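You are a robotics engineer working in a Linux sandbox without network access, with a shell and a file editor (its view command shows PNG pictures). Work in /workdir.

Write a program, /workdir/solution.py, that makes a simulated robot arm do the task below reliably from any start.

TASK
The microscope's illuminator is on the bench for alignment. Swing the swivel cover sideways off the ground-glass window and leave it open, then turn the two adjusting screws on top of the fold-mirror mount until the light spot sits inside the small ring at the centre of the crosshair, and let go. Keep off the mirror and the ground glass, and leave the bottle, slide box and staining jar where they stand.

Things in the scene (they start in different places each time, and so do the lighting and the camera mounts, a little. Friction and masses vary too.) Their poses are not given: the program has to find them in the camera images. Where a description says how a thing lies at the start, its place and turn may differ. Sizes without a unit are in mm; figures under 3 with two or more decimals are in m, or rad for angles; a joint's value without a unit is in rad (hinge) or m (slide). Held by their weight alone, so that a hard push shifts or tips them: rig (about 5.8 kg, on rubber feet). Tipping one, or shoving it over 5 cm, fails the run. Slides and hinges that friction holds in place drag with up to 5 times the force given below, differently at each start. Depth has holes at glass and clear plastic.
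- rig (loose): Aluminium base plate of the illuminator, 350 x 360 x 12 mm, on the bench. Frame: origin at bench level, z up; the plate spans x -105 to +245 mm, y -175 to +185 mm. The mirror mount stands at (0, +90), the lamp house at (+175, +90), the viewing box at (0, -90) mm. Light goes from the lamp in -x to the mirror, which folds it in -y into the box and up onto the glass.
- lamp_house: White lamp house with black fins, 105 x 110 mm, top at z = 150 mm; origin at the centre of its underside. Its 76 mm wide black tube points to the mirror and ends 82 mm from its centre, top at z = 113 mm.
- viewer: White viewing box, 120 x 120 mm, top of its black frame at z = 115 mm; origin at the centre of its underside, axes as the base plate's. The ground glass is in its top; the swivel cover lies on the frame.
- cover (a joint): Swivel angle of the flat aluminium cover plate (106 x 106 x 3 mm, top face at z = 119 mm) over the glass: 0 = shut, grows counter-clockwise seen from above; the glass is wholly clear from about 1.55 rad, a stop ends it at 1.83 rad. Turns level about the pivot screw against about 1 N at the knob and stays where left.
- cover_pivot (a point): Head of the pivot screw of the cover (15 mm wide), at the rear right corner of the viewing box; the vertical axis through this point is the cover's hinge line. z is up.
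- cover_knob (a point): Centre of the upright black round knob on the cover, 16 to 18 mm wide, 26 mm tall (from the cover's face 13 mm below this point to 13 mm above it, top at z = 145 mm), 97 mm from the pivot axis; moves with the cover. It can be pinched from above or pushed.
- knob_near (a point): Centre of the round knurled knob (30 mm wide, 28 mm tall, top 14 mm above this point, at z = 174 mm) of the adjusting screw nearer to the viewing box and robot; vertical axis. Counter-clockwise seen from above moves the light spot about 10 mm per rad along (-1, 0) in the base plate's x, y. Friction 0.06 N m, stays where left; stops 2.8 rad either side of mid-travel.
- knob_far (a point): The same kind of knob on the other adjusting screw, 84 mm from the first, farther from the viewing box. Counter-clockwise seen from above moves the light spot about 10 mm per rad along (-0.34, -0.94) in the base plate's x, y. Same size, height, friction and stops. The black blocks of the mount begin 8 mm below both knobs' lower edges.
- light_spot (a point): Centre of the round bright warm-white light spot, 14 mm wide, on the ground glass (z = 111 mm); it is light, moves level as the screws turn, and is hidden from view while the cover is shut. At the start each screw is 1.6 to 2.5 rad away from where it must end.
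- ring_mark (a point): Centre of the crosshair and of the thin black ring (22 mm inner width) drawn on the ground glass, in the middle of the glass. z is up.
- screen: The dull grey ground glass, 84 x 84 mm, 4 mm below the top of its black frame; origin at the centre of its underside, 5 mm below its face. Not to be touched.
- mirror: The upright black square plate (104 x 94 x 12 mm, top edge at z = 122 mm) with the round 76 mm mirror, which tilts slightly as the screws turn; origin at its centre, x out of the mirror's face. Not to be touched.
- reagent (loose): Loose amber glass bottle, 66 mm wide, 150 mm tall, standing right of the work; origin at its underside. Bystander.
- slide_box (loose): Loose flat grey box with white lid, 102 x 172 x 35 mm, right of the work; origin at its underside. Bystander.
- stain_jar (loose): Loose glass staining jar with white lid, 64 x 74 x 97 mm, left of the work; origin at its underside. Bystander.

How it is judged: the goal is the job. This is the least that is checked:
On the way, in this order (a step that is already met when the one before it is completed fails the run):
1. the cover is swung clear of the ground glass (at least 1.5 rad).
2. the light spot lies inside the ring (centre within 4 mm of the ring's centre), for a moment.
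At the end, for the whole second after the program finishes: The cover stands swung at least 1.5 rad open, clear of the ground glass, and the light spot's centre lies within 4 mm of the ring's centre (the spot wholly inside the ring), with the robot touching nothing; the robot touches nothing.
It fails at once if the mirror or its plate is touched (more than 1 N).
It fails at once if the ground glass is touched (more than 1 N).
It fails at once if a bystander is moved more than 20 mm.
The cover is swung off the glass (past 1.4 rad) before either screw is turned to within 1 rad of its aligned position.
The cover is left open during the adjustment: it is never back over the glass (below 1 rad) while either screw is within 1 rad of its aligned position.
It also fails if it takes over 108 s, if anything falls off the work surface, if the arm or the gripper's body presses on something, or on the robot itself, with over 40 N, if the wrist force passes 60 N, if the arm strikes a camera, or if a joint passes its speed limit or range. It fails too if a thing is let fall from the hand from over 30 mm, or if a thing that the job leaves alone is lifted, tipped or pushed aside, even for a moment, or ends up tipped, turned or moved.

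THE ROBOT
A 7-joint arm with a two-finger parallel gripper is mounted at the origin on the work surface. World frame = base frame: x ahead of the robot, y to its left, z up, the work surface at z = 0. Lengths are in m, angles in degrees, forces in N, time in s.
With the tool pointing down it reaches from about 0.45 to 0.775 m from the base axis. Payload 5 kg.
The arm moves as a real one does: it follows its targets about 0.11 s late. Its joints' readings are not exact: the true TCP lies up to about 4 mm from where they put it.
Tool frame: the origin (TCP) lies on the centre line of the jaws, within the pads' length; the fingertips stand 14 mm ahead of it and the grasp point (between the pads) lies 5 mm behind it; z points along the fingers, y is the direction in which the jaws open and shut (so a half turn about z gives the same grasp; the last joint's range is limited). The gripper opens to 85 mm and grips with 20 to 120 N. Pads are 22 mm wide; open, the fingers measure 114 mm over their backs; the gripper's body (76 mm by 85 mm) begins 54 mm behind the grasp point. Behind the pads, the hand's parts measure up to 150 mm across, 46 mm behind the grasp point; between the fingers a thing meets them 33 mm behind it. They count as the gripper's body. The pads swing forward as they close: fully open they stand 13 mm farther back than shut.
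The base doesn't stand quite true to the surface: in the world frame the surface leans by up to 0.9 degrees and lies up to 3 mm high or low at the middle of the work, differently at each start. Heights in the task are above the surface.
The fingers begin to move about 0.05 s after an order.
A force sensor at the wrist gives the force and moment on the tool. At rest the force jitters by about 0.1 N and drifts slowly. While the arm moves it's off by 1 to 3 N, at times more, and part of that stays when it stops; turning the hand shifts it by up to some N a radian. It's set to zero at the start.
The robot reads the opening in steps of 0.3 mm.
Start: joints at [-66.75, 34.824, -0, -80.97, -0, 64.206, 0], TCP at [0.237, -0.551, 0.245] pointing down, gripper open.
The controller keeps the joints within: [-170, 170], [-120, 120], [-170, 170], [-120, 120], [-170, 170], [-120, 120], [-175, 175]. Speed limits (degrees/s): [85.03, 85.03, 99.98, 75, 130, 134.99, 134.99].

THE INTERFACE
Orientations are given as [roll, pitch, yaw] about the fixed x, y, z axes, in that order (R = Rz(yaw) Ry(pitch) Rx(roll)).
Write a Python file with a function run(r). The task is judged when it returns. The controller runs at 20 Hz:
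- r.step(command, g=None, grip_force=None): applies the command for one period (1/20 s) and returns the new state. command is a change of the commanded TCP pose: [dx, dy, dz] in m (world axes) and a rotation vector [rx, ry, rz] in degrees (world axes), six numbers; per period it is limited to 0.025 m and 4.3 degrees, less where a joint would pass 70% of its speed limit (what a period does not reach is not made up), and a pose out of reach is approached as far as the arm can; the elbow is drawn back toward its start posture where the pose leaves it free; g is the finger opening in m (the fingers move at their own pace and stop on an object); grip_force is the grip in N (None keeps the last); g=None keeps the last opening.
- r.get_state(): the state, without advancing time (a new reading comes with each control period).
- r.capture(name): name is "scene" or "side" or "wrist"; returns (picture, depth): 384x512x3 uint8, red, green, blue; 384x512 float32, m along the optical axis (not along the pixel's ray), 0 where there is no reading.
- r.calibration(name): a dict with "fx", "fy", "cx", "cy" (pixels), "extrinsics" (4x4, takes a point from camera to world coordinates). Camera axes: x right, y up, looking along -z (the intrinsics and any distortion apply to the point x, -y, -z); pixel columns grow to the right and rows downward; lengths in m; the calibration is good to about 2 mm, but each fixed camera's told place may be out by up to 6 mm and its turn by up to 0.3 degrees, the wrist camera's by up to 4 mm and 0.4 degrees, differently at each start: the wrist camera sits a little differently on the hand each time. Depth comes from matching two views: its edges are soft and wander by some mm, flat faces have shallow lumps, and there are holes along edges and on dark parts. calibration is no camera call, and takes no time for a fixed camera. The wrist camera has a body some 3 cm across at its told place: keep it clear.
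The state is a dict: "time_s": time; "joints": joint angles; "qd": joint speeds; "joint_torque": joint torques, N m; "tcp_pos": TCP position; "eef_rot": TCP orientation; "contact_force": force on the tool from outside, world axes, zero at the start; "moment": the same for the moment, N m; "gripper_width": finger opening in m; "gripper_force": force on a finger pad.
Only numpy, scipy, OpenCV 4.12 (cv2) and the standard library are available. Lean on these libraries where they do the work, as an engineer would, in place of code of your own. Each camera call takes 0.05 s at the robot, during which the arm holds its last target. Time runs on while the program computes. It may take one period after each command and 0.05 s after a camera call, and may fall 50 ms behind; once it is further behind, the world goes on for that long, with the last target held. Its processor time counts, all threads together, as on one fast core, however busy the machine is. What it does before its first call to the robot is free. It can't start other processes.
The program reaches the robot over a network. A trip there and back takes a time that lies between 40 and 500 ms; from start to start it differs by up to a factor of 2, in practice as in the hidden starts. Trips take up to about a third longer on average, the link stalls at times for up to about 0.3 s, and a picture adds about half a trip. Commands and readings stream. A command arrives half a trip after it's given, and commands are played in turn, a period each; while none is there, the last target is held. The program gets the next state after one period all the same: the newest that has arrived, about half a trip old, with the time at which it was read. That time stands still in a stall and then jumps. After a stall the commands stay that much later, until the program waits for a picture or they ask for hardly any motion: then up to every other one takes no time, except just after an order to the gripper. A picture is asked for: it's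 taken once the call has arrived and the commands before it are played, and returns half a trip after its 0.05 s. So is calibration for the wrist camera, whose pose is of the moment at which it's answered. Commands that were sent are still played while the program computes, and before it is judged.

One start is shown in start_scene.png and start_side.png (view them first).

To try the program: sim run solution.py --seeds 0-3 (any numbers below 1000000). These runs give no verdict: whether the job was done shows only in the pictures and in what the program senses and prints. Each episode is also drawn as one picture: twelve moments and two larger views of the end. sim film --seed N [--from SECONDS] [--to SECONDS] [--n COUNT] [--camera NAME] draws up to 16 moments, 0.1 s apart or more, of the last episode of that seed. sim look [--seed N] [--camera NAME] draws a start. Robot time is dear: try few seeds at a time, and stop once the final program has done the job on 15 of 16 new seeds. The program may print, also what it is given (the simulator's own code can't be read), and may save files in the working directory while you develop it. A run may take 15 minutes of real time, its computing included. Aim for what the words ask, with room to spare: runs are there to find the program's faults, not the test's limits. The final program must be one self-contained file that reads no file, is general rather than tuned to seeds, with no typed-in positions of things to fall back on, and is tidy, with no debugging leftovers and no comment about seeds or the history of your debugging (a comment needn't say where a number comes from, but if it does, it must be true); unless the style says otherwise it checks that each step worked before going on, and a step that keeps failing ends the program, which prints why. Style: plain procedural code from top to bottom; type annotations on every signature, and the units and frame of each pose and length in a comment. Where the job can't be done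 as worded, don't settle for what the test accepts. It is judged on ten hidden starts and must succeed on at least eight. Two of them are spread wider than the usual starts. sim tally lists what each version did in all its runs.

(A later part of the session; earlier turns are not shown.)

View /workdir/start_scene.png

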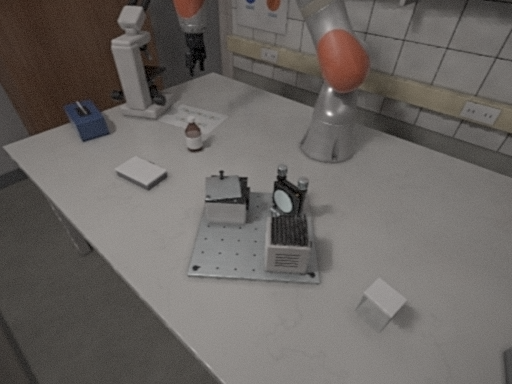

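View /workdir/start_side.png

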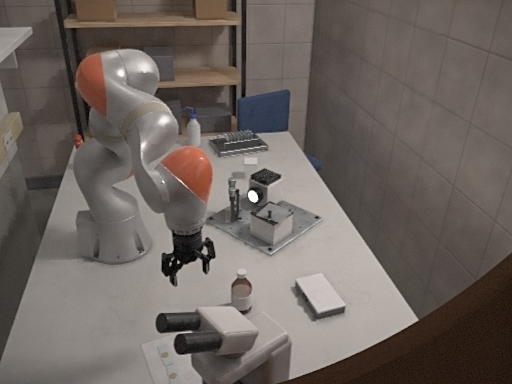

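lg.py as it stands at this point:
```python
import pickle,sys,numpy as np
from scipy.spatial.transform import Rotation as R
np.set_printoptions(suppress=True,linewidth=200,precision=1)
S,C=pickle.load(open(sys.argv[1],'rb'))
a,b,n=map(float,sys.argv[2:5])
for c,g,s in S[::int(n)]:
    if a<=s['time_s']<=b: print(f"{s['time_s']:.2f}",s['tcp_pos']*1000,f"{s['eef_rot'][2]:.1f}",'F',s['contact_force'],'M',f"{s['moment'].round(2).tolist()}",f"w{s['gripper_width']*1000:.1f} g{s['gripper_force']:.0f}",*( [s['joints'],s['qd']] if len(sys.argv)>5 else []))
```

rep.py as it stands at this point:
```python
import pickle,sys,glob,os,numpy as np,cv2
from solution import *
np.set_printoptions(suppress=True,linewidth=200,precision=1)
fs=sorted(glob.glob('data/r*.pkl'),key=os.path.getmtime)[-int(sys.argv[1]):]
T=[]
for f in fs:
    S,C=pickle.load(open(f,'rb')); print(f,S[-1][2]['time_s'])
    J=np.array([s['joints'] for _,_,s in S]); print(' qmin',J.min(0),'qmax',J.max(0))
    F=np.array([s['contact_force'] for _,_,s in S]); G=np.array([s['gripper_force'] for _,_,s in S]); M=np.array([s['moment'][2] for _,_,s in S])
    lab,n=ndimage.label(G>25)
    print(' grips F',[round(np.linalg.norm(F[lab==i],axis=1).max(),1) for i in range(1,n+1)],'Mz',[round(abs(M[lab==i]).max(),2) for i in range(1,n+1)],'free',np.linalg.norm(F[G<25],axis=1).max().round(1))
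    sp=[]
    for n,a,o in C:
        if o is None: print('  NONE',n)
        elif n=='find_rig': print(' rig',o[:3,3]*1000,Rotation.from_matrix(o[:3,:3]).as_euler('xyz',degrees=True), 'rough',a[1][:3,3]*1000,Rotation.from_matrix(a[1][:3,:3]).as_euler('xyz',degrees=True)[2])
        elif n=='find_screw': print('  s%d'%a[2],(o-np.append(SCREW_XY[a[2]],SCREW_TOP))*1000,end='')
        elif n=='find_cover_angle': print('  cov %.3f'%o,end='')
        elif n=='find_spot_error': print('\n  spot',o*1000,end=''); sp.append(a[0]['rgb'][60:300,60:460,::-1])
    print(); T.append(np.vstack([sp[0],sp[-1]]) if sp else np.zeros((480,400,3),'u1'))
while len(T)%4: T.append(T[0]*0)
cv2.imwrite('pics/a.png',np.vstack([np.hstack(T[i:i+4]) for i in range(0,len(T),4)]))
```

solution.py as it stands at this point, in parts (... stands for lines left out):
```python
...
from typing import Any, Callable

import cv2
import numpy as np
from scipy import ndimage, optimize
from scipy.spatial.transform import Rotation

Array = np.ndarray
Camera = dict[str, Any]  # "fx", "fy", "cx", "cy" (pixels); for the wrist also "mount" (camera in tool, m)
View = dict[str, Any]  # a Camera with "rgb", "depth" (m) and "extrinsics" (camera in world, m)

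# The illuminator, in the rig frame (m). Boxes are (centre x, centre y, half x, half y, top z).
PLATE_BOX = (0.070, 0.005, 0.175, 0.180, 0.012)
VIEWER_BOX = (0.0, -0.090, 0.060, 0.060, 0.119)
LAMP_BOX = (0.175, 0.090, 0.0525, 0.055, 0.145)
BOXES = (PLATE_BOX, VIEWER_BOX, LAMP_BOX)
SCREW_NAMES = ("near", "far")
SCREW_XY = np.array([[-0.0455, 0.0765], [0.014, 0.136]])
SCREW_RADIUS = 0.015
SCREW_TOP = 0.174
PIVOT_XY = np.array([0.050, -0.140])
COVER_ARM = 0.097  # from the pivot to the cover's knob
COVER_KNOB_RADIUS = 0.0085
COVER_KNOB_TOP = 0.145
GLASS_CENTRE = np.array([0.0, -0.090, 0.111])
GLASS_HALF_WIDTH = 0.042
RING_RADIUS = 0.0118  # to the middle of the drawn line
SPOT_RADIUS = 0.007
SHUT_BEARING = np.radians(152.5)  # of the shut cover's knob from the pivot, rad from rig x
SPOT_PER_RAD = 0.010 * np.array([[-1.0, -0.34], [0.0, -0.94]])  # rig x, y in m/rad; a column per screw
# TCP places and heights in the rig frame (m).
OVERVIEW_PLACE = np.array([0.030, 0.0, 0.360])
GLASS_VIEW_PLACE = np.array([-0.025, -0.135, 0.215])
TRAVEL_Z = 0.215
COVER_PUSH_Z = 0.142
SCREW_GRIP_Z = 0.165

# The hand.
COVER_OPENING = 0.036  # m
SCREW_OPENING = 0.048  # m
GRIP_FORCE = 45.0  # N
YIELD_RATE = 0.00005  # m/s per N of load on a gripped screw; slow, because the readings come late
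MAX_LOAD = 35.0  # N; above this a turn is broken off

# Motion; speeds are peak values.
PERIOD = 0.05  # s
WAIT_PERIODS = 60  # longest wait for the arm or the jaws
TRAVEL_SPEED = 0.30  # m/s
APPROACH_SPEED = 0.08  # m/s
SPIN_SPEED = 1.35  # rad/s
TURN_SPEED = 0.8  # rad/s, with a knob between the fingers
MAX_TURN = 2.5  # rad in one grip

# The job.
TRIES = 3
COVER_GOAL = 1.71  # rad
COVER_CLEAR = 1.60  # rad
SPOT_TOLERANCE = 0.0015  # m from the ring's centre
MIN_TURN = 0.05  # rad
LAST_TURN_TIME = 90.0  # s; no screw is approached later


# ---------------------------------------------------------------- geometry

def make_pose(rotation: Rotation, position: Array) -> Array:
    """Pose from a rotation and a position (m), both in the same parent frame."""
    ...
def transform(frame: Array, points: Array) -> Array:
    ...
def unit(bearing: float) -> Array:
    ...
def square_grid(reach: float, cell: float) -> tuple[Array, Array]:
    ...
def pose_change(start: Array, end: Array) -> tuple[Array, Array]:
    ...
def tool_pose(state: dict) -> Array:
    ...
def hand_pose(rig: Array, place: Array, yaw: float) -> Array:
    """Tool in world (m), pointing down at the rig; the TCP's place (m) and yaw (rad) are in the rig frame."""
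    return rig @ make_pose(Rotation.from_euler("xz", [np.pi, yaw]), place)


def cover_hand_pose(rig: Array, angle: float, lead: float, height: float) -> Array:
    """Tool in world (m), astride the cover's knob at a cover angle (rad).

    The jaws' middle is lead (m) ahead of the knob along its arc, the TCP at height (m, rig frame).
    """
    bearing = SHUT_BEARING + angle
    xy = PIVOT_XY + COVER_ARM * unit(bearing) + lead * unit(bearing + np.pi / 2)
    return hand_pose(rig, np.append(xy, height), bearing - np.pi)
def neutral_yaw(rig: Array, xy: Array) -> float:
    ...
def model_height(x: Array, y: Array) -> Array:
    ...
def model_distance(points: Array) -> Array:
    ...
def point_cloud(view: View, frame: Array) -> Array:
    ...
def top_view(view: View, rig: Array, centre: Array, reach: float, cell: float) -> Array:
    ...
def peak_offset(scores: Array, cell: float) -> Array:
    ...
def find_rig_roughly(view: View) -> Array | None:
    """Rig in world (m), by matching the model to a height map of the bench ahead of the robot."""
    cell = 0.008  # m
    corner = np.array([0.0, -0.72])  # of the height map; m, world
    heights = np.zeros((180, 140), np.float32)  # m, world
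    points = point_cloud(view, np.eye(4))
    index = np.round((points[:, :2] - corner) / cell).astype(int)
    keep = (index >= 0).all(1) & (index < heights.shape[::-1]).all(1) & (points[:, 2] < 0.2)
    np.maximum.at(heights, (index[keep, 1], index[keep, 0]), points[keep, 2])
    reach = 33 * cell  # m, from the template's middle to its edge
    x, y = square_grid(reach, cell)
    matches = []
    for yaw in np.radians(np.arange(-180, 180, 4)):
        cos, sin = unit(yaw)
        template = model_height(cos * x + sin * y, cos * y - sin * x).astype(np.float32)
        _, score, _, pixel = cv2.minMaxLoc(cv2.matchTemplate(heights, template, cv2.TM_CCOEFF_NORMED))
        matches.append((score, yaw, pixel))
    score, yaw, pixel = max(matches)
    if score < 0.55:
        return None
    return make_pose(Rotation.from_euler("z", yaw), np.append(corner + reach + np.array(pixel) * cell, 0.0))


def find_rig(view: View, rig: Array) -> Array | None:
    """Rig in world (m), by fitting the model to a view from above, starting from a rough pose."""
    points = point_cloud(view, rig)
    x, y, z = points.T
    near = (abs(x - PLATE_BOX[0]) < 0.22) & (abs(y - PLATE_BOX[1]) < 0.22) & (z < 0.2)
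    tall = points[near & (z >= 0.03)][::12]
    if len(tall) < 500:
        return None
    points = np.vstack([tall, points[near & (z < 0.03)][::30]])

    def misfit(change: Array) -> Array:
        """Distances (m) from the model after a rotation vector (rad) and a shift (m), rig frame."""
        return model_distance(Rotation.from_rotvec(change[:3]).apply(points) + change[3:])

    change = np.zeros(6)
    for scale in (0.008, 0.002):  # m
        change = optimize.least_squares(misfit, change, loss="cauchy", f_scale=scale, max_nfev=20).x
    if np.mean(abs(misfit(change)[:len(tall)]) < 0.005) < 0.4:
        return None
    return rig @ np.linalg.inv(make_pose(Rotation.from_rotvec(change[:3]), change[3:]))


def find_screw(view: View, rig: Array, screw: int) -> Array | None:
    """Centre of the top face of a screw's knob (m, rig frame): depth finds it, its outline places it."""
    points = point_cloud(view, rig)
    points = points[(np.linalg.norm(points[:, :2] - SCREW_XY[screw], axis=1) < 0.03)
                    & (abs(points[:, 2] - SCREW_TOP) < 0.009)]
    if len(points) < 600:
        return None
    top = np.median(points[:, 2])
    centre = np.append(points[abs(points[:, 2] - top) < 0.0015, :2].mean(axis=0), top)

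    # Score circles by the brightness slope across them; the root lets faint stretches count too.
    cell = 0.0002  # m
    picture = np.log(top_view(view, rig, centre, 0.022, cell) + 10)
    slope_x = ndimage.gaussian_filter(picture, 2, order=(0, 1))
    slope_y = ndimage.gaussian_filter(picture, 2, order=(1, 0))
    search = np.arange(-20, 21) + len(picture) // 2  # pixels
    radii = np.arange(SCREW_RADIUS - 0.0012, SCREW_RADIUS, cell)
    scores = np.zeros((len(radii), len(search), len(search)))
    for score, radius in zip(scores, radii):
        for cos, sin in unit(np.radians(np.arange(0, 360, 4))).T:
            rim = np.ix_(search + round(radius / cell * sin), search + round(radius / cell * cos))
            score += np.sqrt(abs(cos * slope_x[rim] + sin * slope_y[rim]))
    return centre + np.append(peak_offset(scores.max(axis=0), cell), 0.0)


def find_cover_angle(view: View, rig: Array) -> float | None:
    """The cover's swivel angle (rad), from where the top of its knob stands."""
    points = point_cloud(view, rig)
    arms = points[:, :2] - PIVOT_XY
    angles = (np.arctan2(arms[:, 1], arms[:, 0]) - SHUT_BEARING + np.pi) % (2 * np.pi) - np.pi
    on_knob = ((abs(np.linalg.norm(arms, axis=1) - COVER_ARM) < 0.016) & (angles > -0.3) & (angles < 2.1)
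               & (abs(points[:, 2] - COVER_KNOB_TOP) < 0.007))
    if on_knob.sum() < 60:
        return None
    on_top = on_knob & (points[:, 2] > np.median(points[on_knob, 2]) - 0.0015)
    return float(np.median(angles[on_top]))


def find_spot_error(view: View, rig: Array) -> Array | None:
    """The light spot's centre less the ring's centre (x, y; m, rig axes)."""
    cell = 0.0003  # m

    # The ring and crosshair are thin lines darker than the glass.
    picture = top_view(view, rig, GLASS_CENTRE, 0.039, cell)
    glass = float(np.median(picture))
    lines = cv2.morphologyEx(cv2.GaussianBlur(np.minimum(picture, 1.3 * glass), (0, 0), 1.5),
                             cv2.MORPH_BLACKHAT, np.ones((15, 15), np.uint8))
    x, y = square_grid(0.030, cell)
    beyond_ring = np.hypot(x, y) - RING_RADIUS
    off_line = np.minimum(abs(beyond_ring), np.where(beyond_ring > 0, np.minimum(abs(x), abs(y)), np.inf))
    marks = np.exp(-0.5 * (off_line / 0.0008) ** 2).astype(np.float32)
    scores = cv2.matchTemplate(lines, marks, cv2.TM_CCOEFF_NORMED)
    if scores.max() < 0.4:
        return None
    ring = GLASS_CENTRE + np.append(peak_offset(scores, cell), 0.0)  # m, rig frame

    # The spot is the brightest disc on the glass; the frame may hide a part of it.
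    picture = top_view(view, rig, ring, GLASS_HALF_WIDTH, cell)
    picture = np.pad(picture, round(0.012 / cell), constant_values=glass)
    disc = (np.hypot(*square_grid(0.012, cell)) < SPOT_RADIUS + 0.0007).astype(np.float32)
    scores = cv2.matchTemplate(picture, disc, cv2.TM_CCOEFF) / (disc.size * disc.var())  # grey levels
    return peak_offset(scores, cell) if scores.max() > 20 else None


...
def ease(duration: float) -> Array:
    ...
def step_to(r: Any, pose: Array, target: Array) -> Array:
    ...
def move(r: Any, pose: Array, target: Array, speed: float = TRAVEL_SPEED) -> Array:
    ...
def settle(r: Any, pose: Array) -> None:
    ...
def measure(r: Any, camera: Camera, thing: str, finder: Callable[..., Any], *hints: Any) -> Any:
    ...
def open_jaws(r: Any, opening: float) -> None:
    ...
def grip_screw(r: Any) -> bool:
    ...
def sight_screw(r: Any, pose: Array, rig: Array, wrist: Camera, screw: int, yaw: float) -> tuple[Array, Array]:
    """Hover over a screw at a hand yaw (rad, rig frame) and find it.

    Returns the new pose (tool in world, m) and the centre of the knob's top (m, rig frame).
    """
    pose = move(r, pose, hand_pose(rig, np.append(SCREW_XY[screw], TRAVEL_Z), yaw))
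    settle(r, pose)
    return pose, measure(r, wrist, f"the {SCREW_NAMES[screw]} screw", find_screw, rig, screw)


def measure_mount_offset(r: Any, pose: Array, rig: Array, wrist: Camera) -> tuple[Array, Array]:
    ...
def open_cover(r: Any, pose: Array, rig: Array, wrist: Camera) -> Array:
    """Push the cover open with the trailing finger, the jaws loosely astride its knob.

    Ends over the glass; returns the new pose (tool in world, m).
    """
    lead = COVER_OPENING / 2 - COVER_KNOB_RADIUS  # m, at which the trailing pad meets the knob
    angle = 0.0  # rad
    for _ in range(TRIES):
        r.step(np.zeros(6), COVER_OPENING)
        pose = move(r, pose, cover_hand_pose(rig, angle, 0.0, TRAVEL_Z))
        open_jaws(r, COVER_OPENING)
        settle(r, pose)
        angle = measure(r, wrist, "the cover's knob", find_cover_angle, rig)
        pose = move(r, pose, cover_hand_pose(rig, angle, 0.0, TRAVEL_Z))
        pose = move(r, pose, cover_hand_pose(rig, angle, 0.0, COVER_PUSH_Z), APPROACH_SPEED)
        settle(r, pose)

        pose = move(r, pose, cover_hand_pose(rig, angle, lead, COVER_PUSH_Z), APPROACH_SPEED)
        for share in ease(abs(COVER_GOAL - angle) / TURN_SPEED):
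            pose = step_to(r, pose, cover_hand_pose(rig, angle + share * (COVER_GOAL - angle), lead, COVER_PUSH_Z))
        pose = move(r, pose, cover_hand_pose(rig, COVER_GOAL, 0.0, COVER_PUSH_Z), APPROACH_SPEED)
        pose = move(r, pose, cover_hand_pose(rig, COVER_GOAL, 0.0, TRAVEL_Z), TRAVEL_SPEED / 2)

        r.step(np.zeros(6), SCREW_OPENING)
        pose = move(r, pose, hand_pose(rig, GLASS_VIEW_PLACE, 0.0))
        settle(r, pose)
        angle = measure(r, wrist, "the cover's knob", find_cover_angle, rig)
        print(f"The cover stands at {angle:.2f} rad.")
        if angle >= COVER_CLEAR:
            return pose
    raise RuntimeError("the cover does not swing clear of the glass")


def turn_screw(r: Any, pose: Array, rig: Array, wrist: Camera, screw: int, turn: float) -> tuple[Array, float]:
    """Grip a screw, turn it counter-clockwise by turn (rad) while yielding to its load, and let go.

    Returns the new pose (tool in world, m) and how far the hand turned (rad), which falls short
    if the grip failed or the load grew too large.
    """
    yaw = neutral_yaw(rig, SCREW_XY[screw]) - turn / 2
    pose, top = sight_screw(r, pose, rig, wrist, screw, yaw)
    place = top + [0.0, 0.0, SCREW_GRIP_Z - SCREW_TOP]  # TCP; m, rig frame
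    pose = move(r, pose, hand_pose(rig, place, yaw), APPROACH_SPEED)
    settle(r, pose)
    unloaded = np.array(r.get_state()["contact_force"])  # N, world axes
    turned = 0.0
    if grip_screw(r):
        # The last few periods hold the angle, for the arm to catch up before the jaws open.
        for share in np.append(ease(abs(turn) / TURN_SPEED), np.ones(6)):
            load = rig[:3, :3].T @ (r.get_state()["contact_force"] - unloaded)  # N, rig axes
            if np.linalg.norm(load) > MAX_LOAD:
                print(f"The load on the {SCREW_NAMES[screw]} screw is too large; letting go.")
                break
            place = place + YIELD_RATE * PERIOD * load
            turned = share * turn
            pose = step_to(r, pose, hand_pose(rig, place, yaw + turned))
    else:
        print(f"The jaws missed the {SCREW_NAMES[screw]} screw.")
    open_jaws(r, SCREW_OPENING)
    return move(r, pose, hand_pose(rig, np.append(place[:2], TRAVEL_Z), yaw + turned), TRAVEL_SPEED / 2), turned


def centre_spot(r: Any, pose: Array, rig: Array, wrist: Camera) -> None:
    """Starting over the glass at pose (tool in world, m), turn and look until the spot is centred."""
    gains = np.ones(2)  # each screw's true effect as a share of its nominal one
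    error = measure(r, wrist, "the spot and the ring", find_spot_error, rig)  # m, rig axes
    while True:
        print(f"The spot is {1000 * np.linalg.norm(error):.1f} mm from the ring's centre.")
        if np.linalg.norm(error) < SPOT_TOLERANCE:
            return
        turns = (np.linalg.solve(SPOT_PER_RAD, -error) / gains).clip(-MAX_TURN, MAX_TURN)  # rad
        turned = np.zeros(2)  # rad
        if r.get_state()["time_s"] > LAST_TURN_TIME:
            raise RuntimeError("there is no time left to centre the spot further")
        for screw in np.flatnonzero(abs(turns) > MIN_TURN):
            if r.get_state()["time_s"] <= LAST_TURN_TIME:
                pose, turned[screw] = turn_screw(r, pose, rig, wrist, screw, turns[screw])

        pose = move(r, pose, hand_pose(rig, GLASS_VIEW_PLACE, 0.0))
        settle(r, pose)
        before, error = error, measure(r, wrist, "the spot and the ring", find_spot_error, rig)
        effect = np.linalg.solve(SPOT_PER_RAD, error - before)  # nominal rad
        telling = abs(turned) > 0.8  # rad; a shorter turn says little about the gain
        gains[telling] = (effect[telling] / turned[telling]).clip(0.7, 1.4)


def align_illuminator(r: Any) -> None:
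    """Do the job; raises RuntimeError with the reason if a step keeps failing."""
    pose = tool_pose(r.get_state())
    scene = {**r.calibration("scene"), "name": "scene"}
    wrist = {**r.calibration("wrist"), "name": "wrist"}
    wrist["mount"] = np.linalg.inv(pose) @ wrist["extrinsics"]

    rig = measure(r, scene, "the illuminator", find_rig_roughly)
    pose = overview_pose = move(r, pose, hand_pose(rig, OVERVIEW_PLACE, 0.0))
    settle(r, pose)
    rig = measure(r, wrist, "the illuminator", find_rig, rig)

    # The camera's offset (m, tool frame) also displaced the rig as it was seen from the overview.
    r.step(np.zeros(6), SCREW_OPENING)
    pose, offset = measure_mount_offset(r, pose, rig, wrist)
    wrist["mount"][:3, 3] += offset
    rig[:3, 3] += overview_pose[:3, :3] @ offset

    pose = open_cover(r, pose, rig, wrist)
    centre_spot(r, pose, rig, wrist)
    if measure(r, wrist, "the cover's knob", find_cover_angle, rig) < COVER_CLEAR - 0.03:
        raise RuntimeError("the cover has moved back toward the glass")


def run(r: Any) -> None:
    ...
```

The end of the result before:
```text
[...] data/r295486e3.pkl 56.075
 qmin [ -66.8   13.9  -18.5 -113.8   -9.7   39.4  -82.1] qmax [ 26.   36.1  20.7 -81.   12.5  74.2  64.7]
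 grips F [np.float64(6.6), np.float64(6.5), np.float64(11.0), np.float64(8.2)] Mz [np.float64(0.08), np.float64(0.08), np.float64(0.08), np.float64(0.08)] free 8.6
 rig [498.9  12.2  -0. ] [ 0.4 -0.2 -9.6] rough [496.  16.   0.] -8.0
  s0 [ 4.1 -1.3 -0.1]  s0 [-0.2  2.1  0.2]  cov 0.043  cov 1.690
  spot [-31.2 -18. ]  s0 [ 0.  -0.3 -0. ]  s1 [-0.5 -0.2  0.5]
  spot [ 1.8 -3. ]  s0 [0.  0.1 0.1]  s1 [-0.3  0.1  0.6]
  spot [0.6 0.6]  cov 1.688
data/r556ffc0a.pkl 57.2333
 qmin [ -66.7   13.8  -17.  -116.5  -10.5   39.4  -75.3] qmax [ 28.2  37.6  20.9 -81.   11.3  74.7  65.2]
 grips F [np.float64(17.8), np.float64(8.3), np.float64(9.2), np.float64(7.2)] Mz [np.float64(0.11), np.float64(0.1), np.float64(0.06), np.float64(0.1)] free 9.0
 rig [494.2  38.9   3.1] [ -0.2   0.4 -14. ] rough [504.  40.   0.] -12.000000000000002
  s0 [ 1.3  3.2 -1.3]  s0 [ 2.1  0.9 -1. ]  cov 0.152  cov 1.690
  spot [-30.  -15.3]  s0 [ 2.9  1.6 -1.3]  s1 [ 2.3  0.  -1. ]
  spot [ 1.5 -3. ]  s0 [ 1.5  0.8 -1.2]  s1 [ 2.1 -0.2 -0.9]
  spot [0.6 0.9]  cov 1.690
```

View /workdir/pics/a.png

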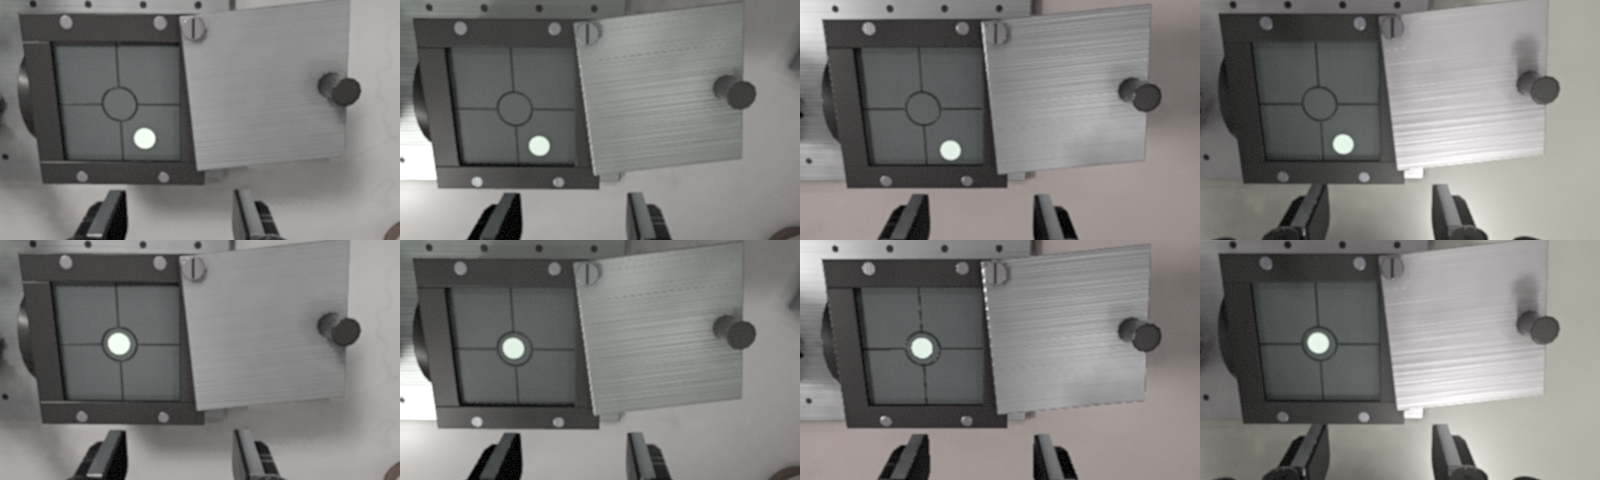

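```bash
cd /workdir; python3 - <<'E'
s=open('solution.py').read()
def rep(a,b):
    global s
    assert s.count(a)==1,a
    s=s.replace(a,b)
rep('''    """Tool in world (m), pointing down at the rig; the TCP's place (m) and yaw (rad) are in the rig frame."""
    return rig @ make_pose(Rotation.from_euler("xz", [np.pi, yaw]), place)
''','''    """Tool in world (m), pointing down at the rig; the TCP's place (m) and yaw (rad) are in the rig frame.

    Close to the base the hand leans a little, to keep the wrist far enough out for the elbow's range.
    """
    pose = rig @ make_pose(Rotation.from_euler("xz", [np.pi, yaw]), place)
    wrist_xy = transform(pose, np.array([0.0, 0.0, -HAND_LENGTH]))[:2]  # m, world
    radius = np.linalg.norm(wrist_xy)
    lean = np.clip((MIN_WRIST_RADIUS - radius) / HAND_LENGTH, 0.0, MAX_LEAN)
    axis = np.array([-wrist_xy[1], wrist_xy[0], 0.0]) / radius
    pose[:3, :3] = Rotation.from_rotvec(lean * axis).as_matrix() @ pose[:3, :3]
    return pose
''')
rep('''# The hand.
''','''# The hand.
HAND_LENGTH = 0.286  # m, from the wrist's centre to the TCP
MIN_WRIST_RADIUS = 0.412  # m from the base axis
MAX_LEAN = 0.10  # rad
''')
rep("LAST_TURN_TIME = 90.0  # s; no screw is approached later","MAX_ROUNDS = 5  # of looking at the spot and turning the screws\nLAST_TURN_TIME = 88.0  # s; no screw is approached later")
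a=s.index("def centre_spot"); b=s.index("def align_illuminator")
s=s[:a]+'''def centre_spot(r: Any, pose: Array, rig: Array, wrist: Camera) -> None:
    """Starting over the glass at pose (tool in world, m), look and turn until the spot is centred."""
    for rounds_done in range(MAX_ROUNDS + 1):
        error = measure(r, wrist, "the spot and the ring", find_spot_error, rig)  # m, rig axes
        print(f"The spot is {1000 * np.linalg.norm(error):.1f} mm from the ring's centre.")
        if np.linalg.norm(error) < SPOT_TOLERANCE:
            return
        if rounds_done == MAX_ROUNDS or r.get_state()["time_s"] > LAST_TURN_TIME:
            break
        turns = np.linalg.solve(SPOT_PER_RAD, -error).clip(-MAX_TURN, MAX_TURN)  # rad
        for screw, turn in enumerate(turns):
            if abs(turn) > MIN_TURN and r.get_state()["time_s"] <= LAST_TURN_TIME:
                pose = turn_screw(r, pose, rig, wrist, screw, turn)
        pose = move(r, pose, hand_pose(rig, GLASS_VIEW_PLACE, 0.0))
        settle(r, pose)
    raise RuntimeError("the spot is not centred after all the turns there was time for")


'''+s[b:]
rep("turn: float) -> tuple[Array, float]:","turn: float) -> Array:")
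rep('''    Returns the new pose (tool in world, m) and how far the hand turned (rad), which falls short
    if the grip failed or the load grew too large.
''','''    The turn falls short if the grip fails or the load grows too large.
    Returns the new pose (tool in world, m).
''')
rep("TRAVEL_SPEED / 2), turned\n","TRAVEL_SPEED / 2)\n")
rep("    turned = 0.0\n","    turned = 0.0  # rad\n")
rep('Camera = dict[str, Any]  # "fx", "fy", "cx", "cy" (pixels); for the wrist also "mount" (camera in tool, m)\nView = dict[str, Any]  # a Camera with "rgb", "depth" (m) and "extrinsics" (camera in world, m)',
    'Camera = dict[str, Any]  # a calibration with "name" and, for the wrist, "mount" (camera in tool, m)\nView = dict[str, Any]  # a Camera with "rgb", "depth" (m) and that picture\'s "extrinsics" (camera in world, m)')
open('solution.py','w').write(s)
E
python3 lg.py data/r35764794.pkl 0 60 1 | awk '{l=$0; gsub(/[\[\]]/," "); if ($7*$7+$8*$8+$9*$9>200 && $NF!~/g4/) print l}'
sed 's/^MIN_WRIST_RADIUS = 0.412/MIN_WRIST_RADIUS = 0.447/' solution.py | cat - wrap.txt > dev.py; sim run dev.py --seeds 3-4; python3 rep.py 2
```

View /workdir/pics/film_9_4.png

```text
33.54 [521.1 125.8 166.8] 61.1 F [-11.7   9.4  10.4] M [1.69, 2.68, 0.01] w29.8 g8
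seed 3: ran (53.61 s, 0.05 s of it while the program computed)
  peaks (forces smoothed over 0.04 s; joint_speed as a share of its limit): {'wrist_N': 15.19, 'joint_speed': 0.56}
  printed:
    The cover stands at 1.69 rad.
    The spot is 30.0 mm from the ring's centre.
    The spot is 2.7 mm from the ring's centre.
    The spot is 0.3 mm from the ring's centre.
    Done: the cover is open, the spot is centred and the hand is clear.
    log de57093a
seed 4: ran (59.35 s, 0.05 s of it while the program computed)
  peaks (forces smoothed over 0.04 s; joint_speed as a share of its limit): {'wrist_N': 14.55, 'joint_speed': 0.61}
  printed:
    The cover stands at 1.69 rad.
    The spot is 33.5 mm from the ring's centre.
    The spot is 3.4 mm from the ring's centre.
    The spot is 0.3 mm from the ring's centre.
    Done: the cover is open, the spot is centred and the hand is clear.
    log 556ffc0a
seed 3 drawn, picture: /workdir/pics/film_11_3.png
seed 4 drawn, picture: /workdir/pics/film_11_4.png
2 run
data/rde57093a.pkl 51.6083
 qmin [ -66.8    9.5  -15.  -112.7  -10.4   39.3  -97.8] qmax [ 37.6  39.6  22.6 -81.    9.5  73.6  60.5]
 grips F [np.float64(18.3), np.float64(13.3), np.float64(13.8), np.float64(15.5)] Mz [np.float64(0.14), np.float64(0.11), np.float64(0.13), np.float64(0.11)] free 6.0
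 rig [464.3  82.5   0.1] [ 0.1 -0.9 17.3] rough [472.  88.   0.] 15.999999999999996
  s0 [ 1.9  3.  -1.2]  s0 [ 1.6  0.6 -0.7]  cov 0.083  cov 1.685
  spot [-25.2 -16.2]  s0 [ 2.2  1.6 -0.9]  s1 [ 3.2 -0.  -0.8]
  spot [ 1.2 -2.4]  s0 [ 2.3  1.4 -0.7]  s1 [ 3.1 -0.1 -0.8]
  spot [0.3 0. ]  cov 1.686
data/r556ffc0a.pkl 57.0
 qmin [ -66.7   13.8  -16.8 -113.1  -10.6   41.2  -75.3] qmax [ 28.   37.6  21.  -81.   11.2  74.7  65.6]
 grips F [np.float64(13.8), np.float64(8.5), np.float64(9.7), np.float64(7.9)] Mz [np.float64(0.11), np.float64(0.1), np.float64(0.06), np.float64(0.1)] free 5.4
 rig [494.2  38.7   3.1] [ -0.2   0.4 -14. ] rough [504.  40.   0.] -12.000000000000002
  s0 [ 1.3  3.2 -1.3]  s0 [ 2.   1.  -1.1]  cov 0.149  cov 1.688
  spot [-30. -15.]  s0 [ 2.9  1.8 -1.3]  s1 [ 2.3  0.2 -1. ]
  spot [ 1.5 -3. ]  s0 [ 1.5  0.9 -1.1]  s1 [ 2.  -0.2 -0.9]
  spot [ 0.  -0.3]  cov 1.692
```

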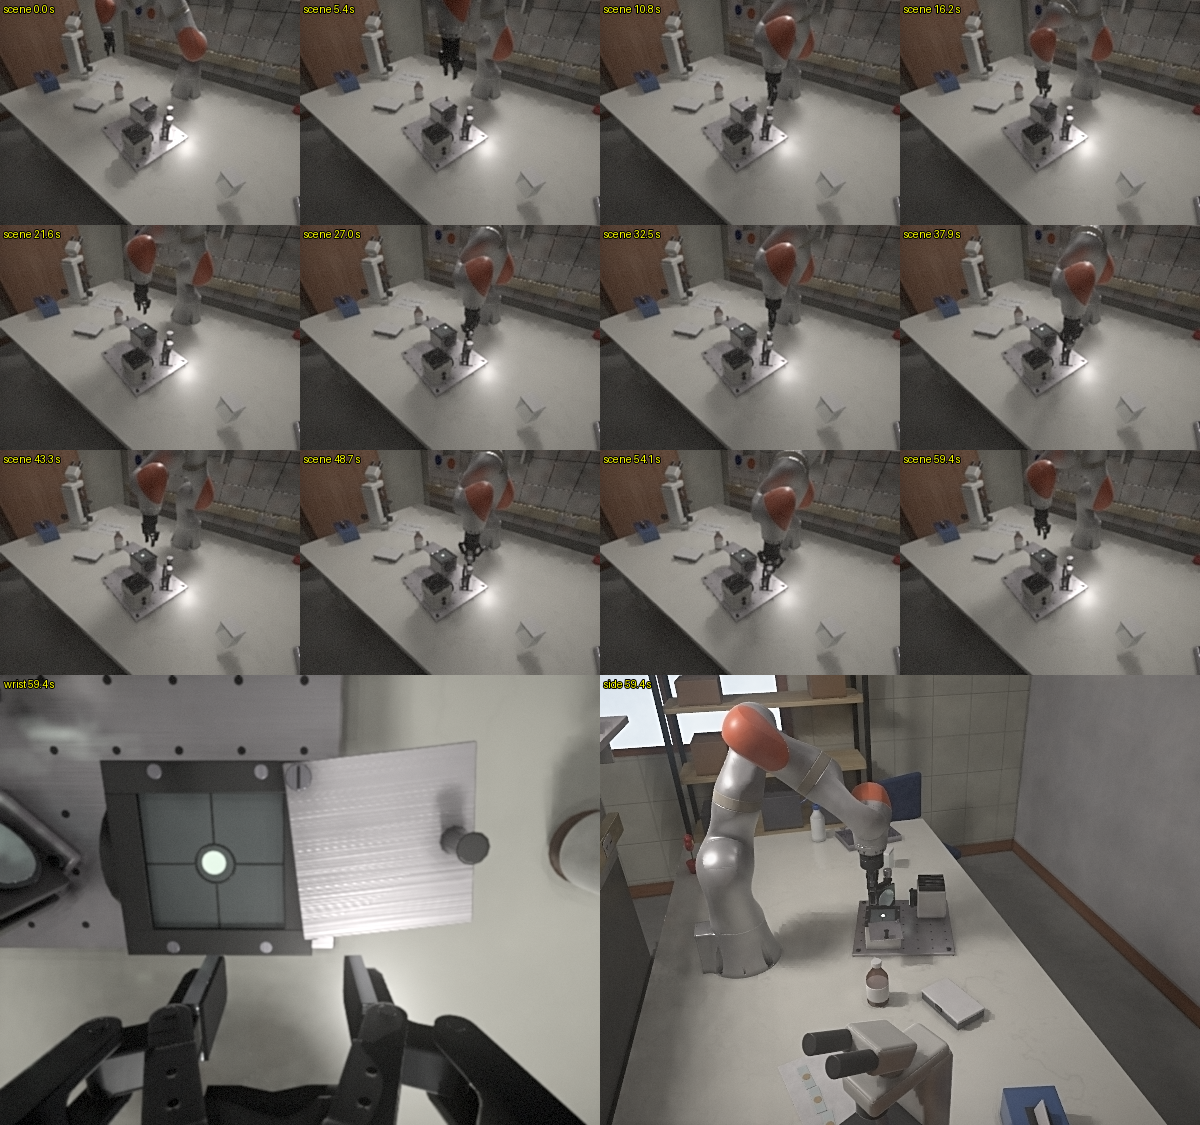

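```bash
cd /workdir; cat > t4.py <<'E'
import pickle,glob,numpy as np
s=open('solution.py').read()
s=s.replace("    if score < 0.55:","    print('rough',round(score,2), 'rival',round(max(m[0] for m in matches if abs(m[1]-yaw)>.5),2))\n    if score < 0.55:")
s=s.replace("    if np.mean(abs(misfit","    print('tall',len(tall),np.mean(abs(misfit(change)[:len(tall)]) < 0.005).round(2))\n    if np.mean(abs(misfit")
s=s.replace("    if len(points) < 600:","    N.append(('screwpts',len(points)))\n    if len(points) < 600:")
s=s.replace("    if on_knob.sum() < 60:","    N.append(('covpts',on_knob.sum()))\n    if on_knob.sum() < 60:")
s=s.replace("    if scores.max() < 0.4:","    N.append(('ring',scores.max()))\n    if scores.max() < 0.4:")
s=s.replace("    return peak_offset(scores, cell) if","    N.append(('spot',scores.max()))\n    return peak_offset(scores, cell) if")
N=[]; exec(s); rng=np.random.default_rng(0); W={}
Y,X=np.mgrid[:384,:512]
for f in glob.glob('data/r*.pkl'):
    S,C=pickle.load(open(f,'rb'))
    for n,a,o in C:
        globals()[n](*a); keep=len(N)
        if n in('find_screw','find_spot_error'):
            im=a[0]['rgb'].astype(float)
            for k,q in dict(dark=im*.4+rng.normal(0,3,im.shape),bright=im*1.8,glare=im+110*np.exp(-((X-200)**2+(Y-150)**2)/2/40**2)[...,None]).items():
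                p=globals()[n]({**a[0],'rgb':q.clip(0,255).astype('u1')},*a[1:])
                W.setdefault((n,k),[]).append(99 if p is None else np.linalg.norm(p-o)*1000)
        del N[keep:]
for k in set(n for n,_ in N): print(k,min(v for n,v in N if n==k))
for k,v in W.items(): print(k,np.round(max(v),2))
E
OMP_NUM_THREADS=1 python3 t4.py
```

```text
rough 0.81 rival 0.72
tall 2324 0.67
rough 0.81 rival 0.74
tall 2460 0.65
rough 0.83 rival 0.73
tall 2558 0.64
rough 0.82 rival 0.73
tall 2489 0.67
ring 0.92919075
covpts 491
spot 132.1348
screwpts 2057
('find_screw', 'dark') 1.56
('find_screw', 'bright') 1.02
('find_screw', 'glare') 1.28
('find_spot_error', 'dark') 0.3
('find_spot_error', 'bright') 0.42
('find_spot_error', 'glare') 0.6
```

```bash
cd /workdir; sed -i 's/    for yaw in np.radians(np.arange(-180, 180, 4)):/    for yaw in np.radians(np.arange(-88, 89, 4)):  # the lamp house stands on the side away from the robot/' solution.py; OMP_NUM_THREADS=1 python3 t4.py | grep rough; sim run solution.py --seeds 100-103
```

```text
rough 0.81 rival 0.51
rough 0.81 rival 0.48
rough 0.83 rival 0.54
rough 0.82 rival 0.49
seed 100: ran (57.17 s)
  peaks (forces smoothed over 0.04 s; joint_speed as a share of its limit): {'wrist_N': 7.16, 'joint_speed': 0.59}
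  printed:
    The cover stands at 1.70 rad.
    The spot is 38.1 mm from the ring's centre.
    The spot is 3.9 mm from the ring's centre.
    The spot is 0.4 mm from the ring's centre.
    Done: the cover is open, the spot is centred and the hand is clear.
seed 101: ran (57.99 s)
  peaks (forces smoothed over 0.04 s; joint_speed as a share of its limit): {'wrist_N': 13.78, 'joint_speed': 0.54}
  printed:
    The cover stands at 1.70 rad.
    The spot is 36.0 mm from the ring's centre.
    The spot is 3.4 mm from the ring's centre.
    The spot is 0.0 mm from the ring's centre.
    Done: the cover is open, the spot is centred and the hand is clear.
seed 102: ran (58.51 s, 0.05 s of it while the program computed)
  peaks (forces smoothed over 0.04 s; joint_speed as a share of its limit): {'wrist_N': 12.44, 'joint_speed': 0.53}
  printed:
    The cover stands at 1.69 rad.
    The spot is 34.1 mm from the ring's centre.
    The spot is 3.5 mm from the ring's centre.
    The spot is 0.0 mm from the ring's centre.
    Done: the cover is open, the spot is centred and the hand is clear.
seed 103: ran (57.28 s)
  peaks (forces smoothed over 0.04 s; joint_speed as a share of its limit): {'wrist_N': 14.09, 'joint_speed': 0.54}
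  printed:
    The cover stands at 1.70 rad.
    The spot is 33.5 mm from the ring's centre.
    The spot is 3.6 mm from the ring's centre.
    The spot is 0.0 mm from the ring's centre.
    Done: the cover is open, the spot is centred and the hand is clear.
seed 100 drawn, picture: /workdir/pics/film_15_100.png
seed 101 drawn, picture: /workdir/pics/film_15_101.png
seed 102 drawn, picture: /workdir/pics/film_15_102.png
seed 103 drawn, picture: /workdir/pics/film_15_103.png
4 run
```

```bash
cd /workdir; sim run solution.py --seeds 104-109 | grep -v drawn
```

```text
seed 104: ran (57.22 s, 0.05 s of it while the program computed)
  peaks (forces smoothed over 0.04 s; joint_speed as a share of its limit): {'wrist_N': 7.98, 'joint_speed': 0.61}
  printed:
    The cover stands at 1.70 rad.
    The spot is 34.3 mm from the ring's centre.
    The spot is 3.0 mm from the ring's centre.
    The spot is 0.3 mm from the ring's centre.
    Done: the cover is open, the spot is centred and the hand is clear.
seed 105: ran (58.64 s, 0.05 s of it while the program computed)
  peaks (forces smoothed over 0.04 s; joint_speed as a share of its limit): {'wrist_N': 15.68, 'joint_speed': 0.67}
  printed:
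    The cover stands at 1.70 rad.
    The spot is 30.5 mm from the ring's centre.
    The spot is 2.7 mm from the ring's centre.
    The spot is 0.3 mm from the ring's centre.
    Done: the cover is open, the spot is centred and the hand is clear.
seed 106: ran (51.8 s, 0.06 s of it while the program computed)
  peaks (forces smoothed over 0.04 s; joint_speed as a share of its limit): {'wrist_N': 7.3, 'joint_speed': 0.57}
  printed:
    The cover stands at 1.70 rad.
    The spot is 34.8 mm from the ring's centre.
    The spot is 3.5 mm from the ring's centre.
    The spot is 0.3 mm from the ring's centre.
    Done: the cover is open, the spot is centred and the hand is clear.
seed 107: ran (55.13 s, 0.05 s of it while the program computed)
  peaks (forces smoothed over 0.04 s; joint_speed as a share of its limit): {'wrist_N': 13.69, 'joint_speed': 0.54}
  printed:
    The cover stands at 1.69 rad.
    The spot is 30.9 mm from the ring's centre.
    The spot is 3.5 mm from the ring's centre.
    The spot is 0.0 mm from the ring's centre.
    Done: the cover is open, the spot is centred and the hand is clear.
seed 108: ran (56.21 s)
  peaks (forces smoothed over 0.04 s; joint_speed as a share of its limit): {'wrist_N': 10.5, 'joint_speed': 0.65}
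  printed:
    The cover stands at 1.69 rad.
    The spot is 28.9 mm from the ring's centre.
    The spot is 2.6 mm from the ring's centre.
    The spot is 0.0 mm from the ring's centre.
    Done: the cover is open, the spot is centred and the hand is clear.
seed 109: ran (55.56 s)
  peaks (forces smoothed over 0.04 s; joint_speed as a share of its limit): {'wrist_N': 16.43, 'joint_speed': 0.55}
  printed:
    The cover stands at 1.68 rad.
    The spot is 32.5 mm from the ring's centre.
    The spot is 3.1 mm from the ring's centre.
    The spot is 0.4 mm from the ring's centre.
    Done: the cover is open, the spot is centred and the hand is clear.
6 run
```

```bash
cd /workdir; sim run solution.py --seeds 110-115 | grep -v drawn; sim tally; python3 - <<'E'
import cv2,glob,numpy as np
T=[];U=[]
for s in range(100,116):
    im=cv2.imread(glob.glob(f'pics/film_*_{s}.png')[0])
    T.append(np.vstack([np.hstack([im[:225,:240],im[450:675,900:1140]]),im[720:990,60:540]]))
cv2.imwrite('pics/a.png',np.vstack([np.hstack(T[i:i+4]) for i in range(0,16,4)]))
E
awk 'length>120' solution.py
```

View /workdir/pics/a.png

```text
seed 110: ran (59.93 s, 0.05 s of it while the program computed)
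  peaks (forces smoothed over 0.04 s; joint_speed as a share of its limit): {'wrist_N': 12.41, 'joint_speed': 0.57}
  printed:
    The cover stands at 1.71 rad.
    The spot is 34.6 mm from the ring's centre.
    The spot is 2.8 mm from the ring's centre.
    The spot is 0.0 mm from the ring's centre.
    Done: the cover is open, the spot is centred and the hand is clear.
seed 111: ran (58.4 s)
  peaks (forces smoothed over 0.04 s; joint_speed as a share of its limit): {'wrist_N': 18.88, 'joint_speed': 0.53}
  printed:
    The cover stands at 1.70 rad.
    The spot is 33.4 mm from the ring's centre.
    The spot is 3.4 mm from the ring's centre.
    The spot is 0.0 mm from the ring's centre.
    Done: the cover is open, the spot is centred and the hand is clear.
seed 112: ran (55.68 s)
  peaks (forces smoothed over 0.04 s; joint_speed as a share of its limit): {'wrist_N': 10.74, 'joint_speed': 0.65}
  printed:
    The cover stands at 1.70 rad.
    The spot is 30.0 mm from the ring's centre.
    The spot is 2.6 mm from the ring's centre.
    The spot is 0.0 mm from the ring's centre.
    Done: the cover is open, the spot is centred and the hand is clear.
seed 113: ran (60.79 s)
  peaks (forces smoothed over 0.04 s; joint_speed as a share of its limit): {'wrist_N': 13.96, 'joint_speed': 0.53}
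  printed:
    The cover stands at 1.69 rad.
    The spot is 37.0 mm from the ring's centre.
    The spot is 3.5 mm from the ring's centre.
    The spot is 0.3 mm from the ring's centre.
    Done: the cover is open, the spot is centred and the hand is clear.
seed 114: ran (57.87 s, 0.05 s of it while the program computed)
  peaks (forces smoothed over 0.04 s; joint_speed as a share of its limit): {'wrist_N': 14.99, 'joint_speed': 0.54}
  printed:
    The cover stands at 1.70 rad.
    The spot is 35.7 mm from the ring's centre.
    The spot is 3.7 mm from the ring's centre.
    The spot is 0.0 mm from the ring's centre.
    Done: the cover is open, the spot is centred and the hand is clear.
seed 115: ran (54.32 s, 0.05 s of it while the program computed)
  peaks (forces smoothed over 0.04 s; joint_speed as a share of its limit): {'wrist_N': 13.89, 'joint_speed': 0.66}
  printed:
    The cover stands at 1.69 rad.
    The spot is 27.1 mm from the ring's centre.
    The spot is 2.2 mm from the ring's centre.
    The spot is 0.4 mm from the ring's centre.
    Done: the cover is open, the spot is centred and the hand is clear.
6 run
version 1, probe.py: 3 runs, on seeds 0-2; peak wrist force 5 N, highest fall 0 mm, largest shift of a thing to be left alone 0 mm
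version 2, dev.py: 2 runs, on seeds 0-1; peak wrist force 20 N, highest fall 0 mm, largest shift of a thing to be left alone 0 mm
version 3, dev.py: 4 runs, on seeds 1-4; peak wrist force 15 N, highest fall 0 mm, largest shift of a thing to be left alone 0 mm
version 4, dev.py: 2 runs, on seeds 3-4; peak wrist force 15 N, highest fall 0 mm, largest shift of a thing to be left alone 0 mm
version 5, solution.py as it stands: 16 runs, on seeds 100-115; peak wrist force 19 N, highest fall 0 mm, largest shift of a thing to be left alone 0 mm
```

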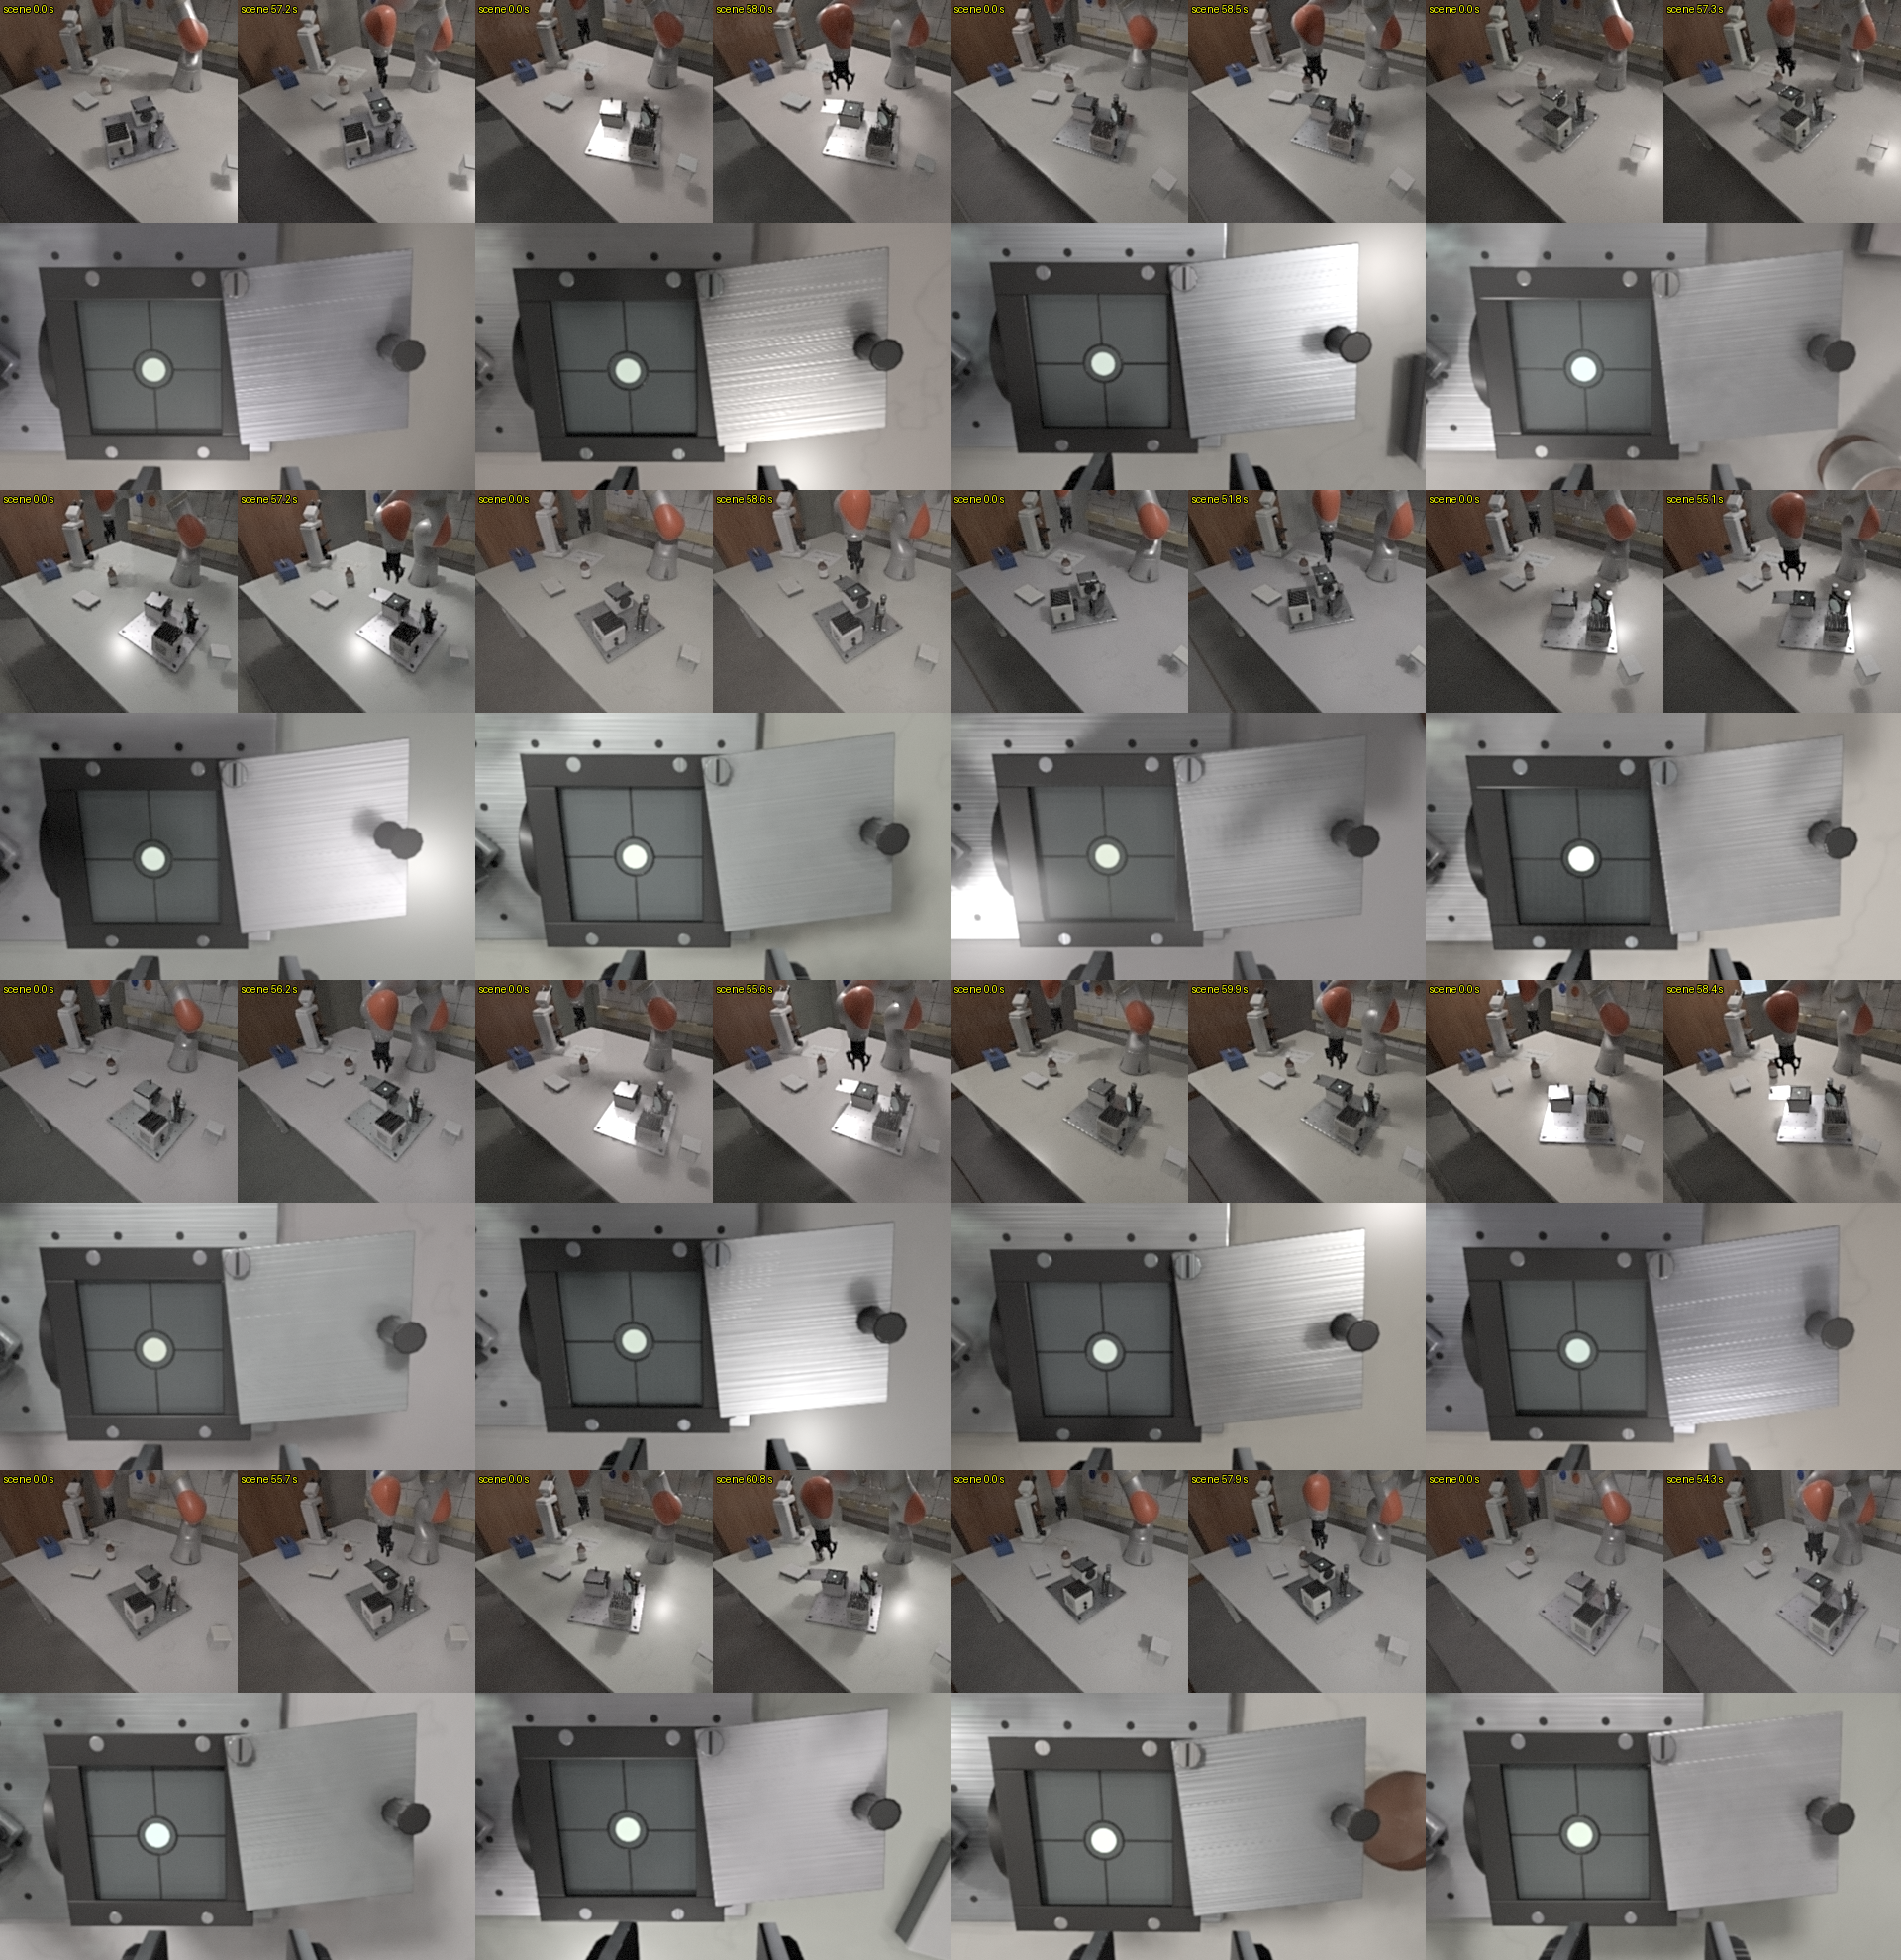

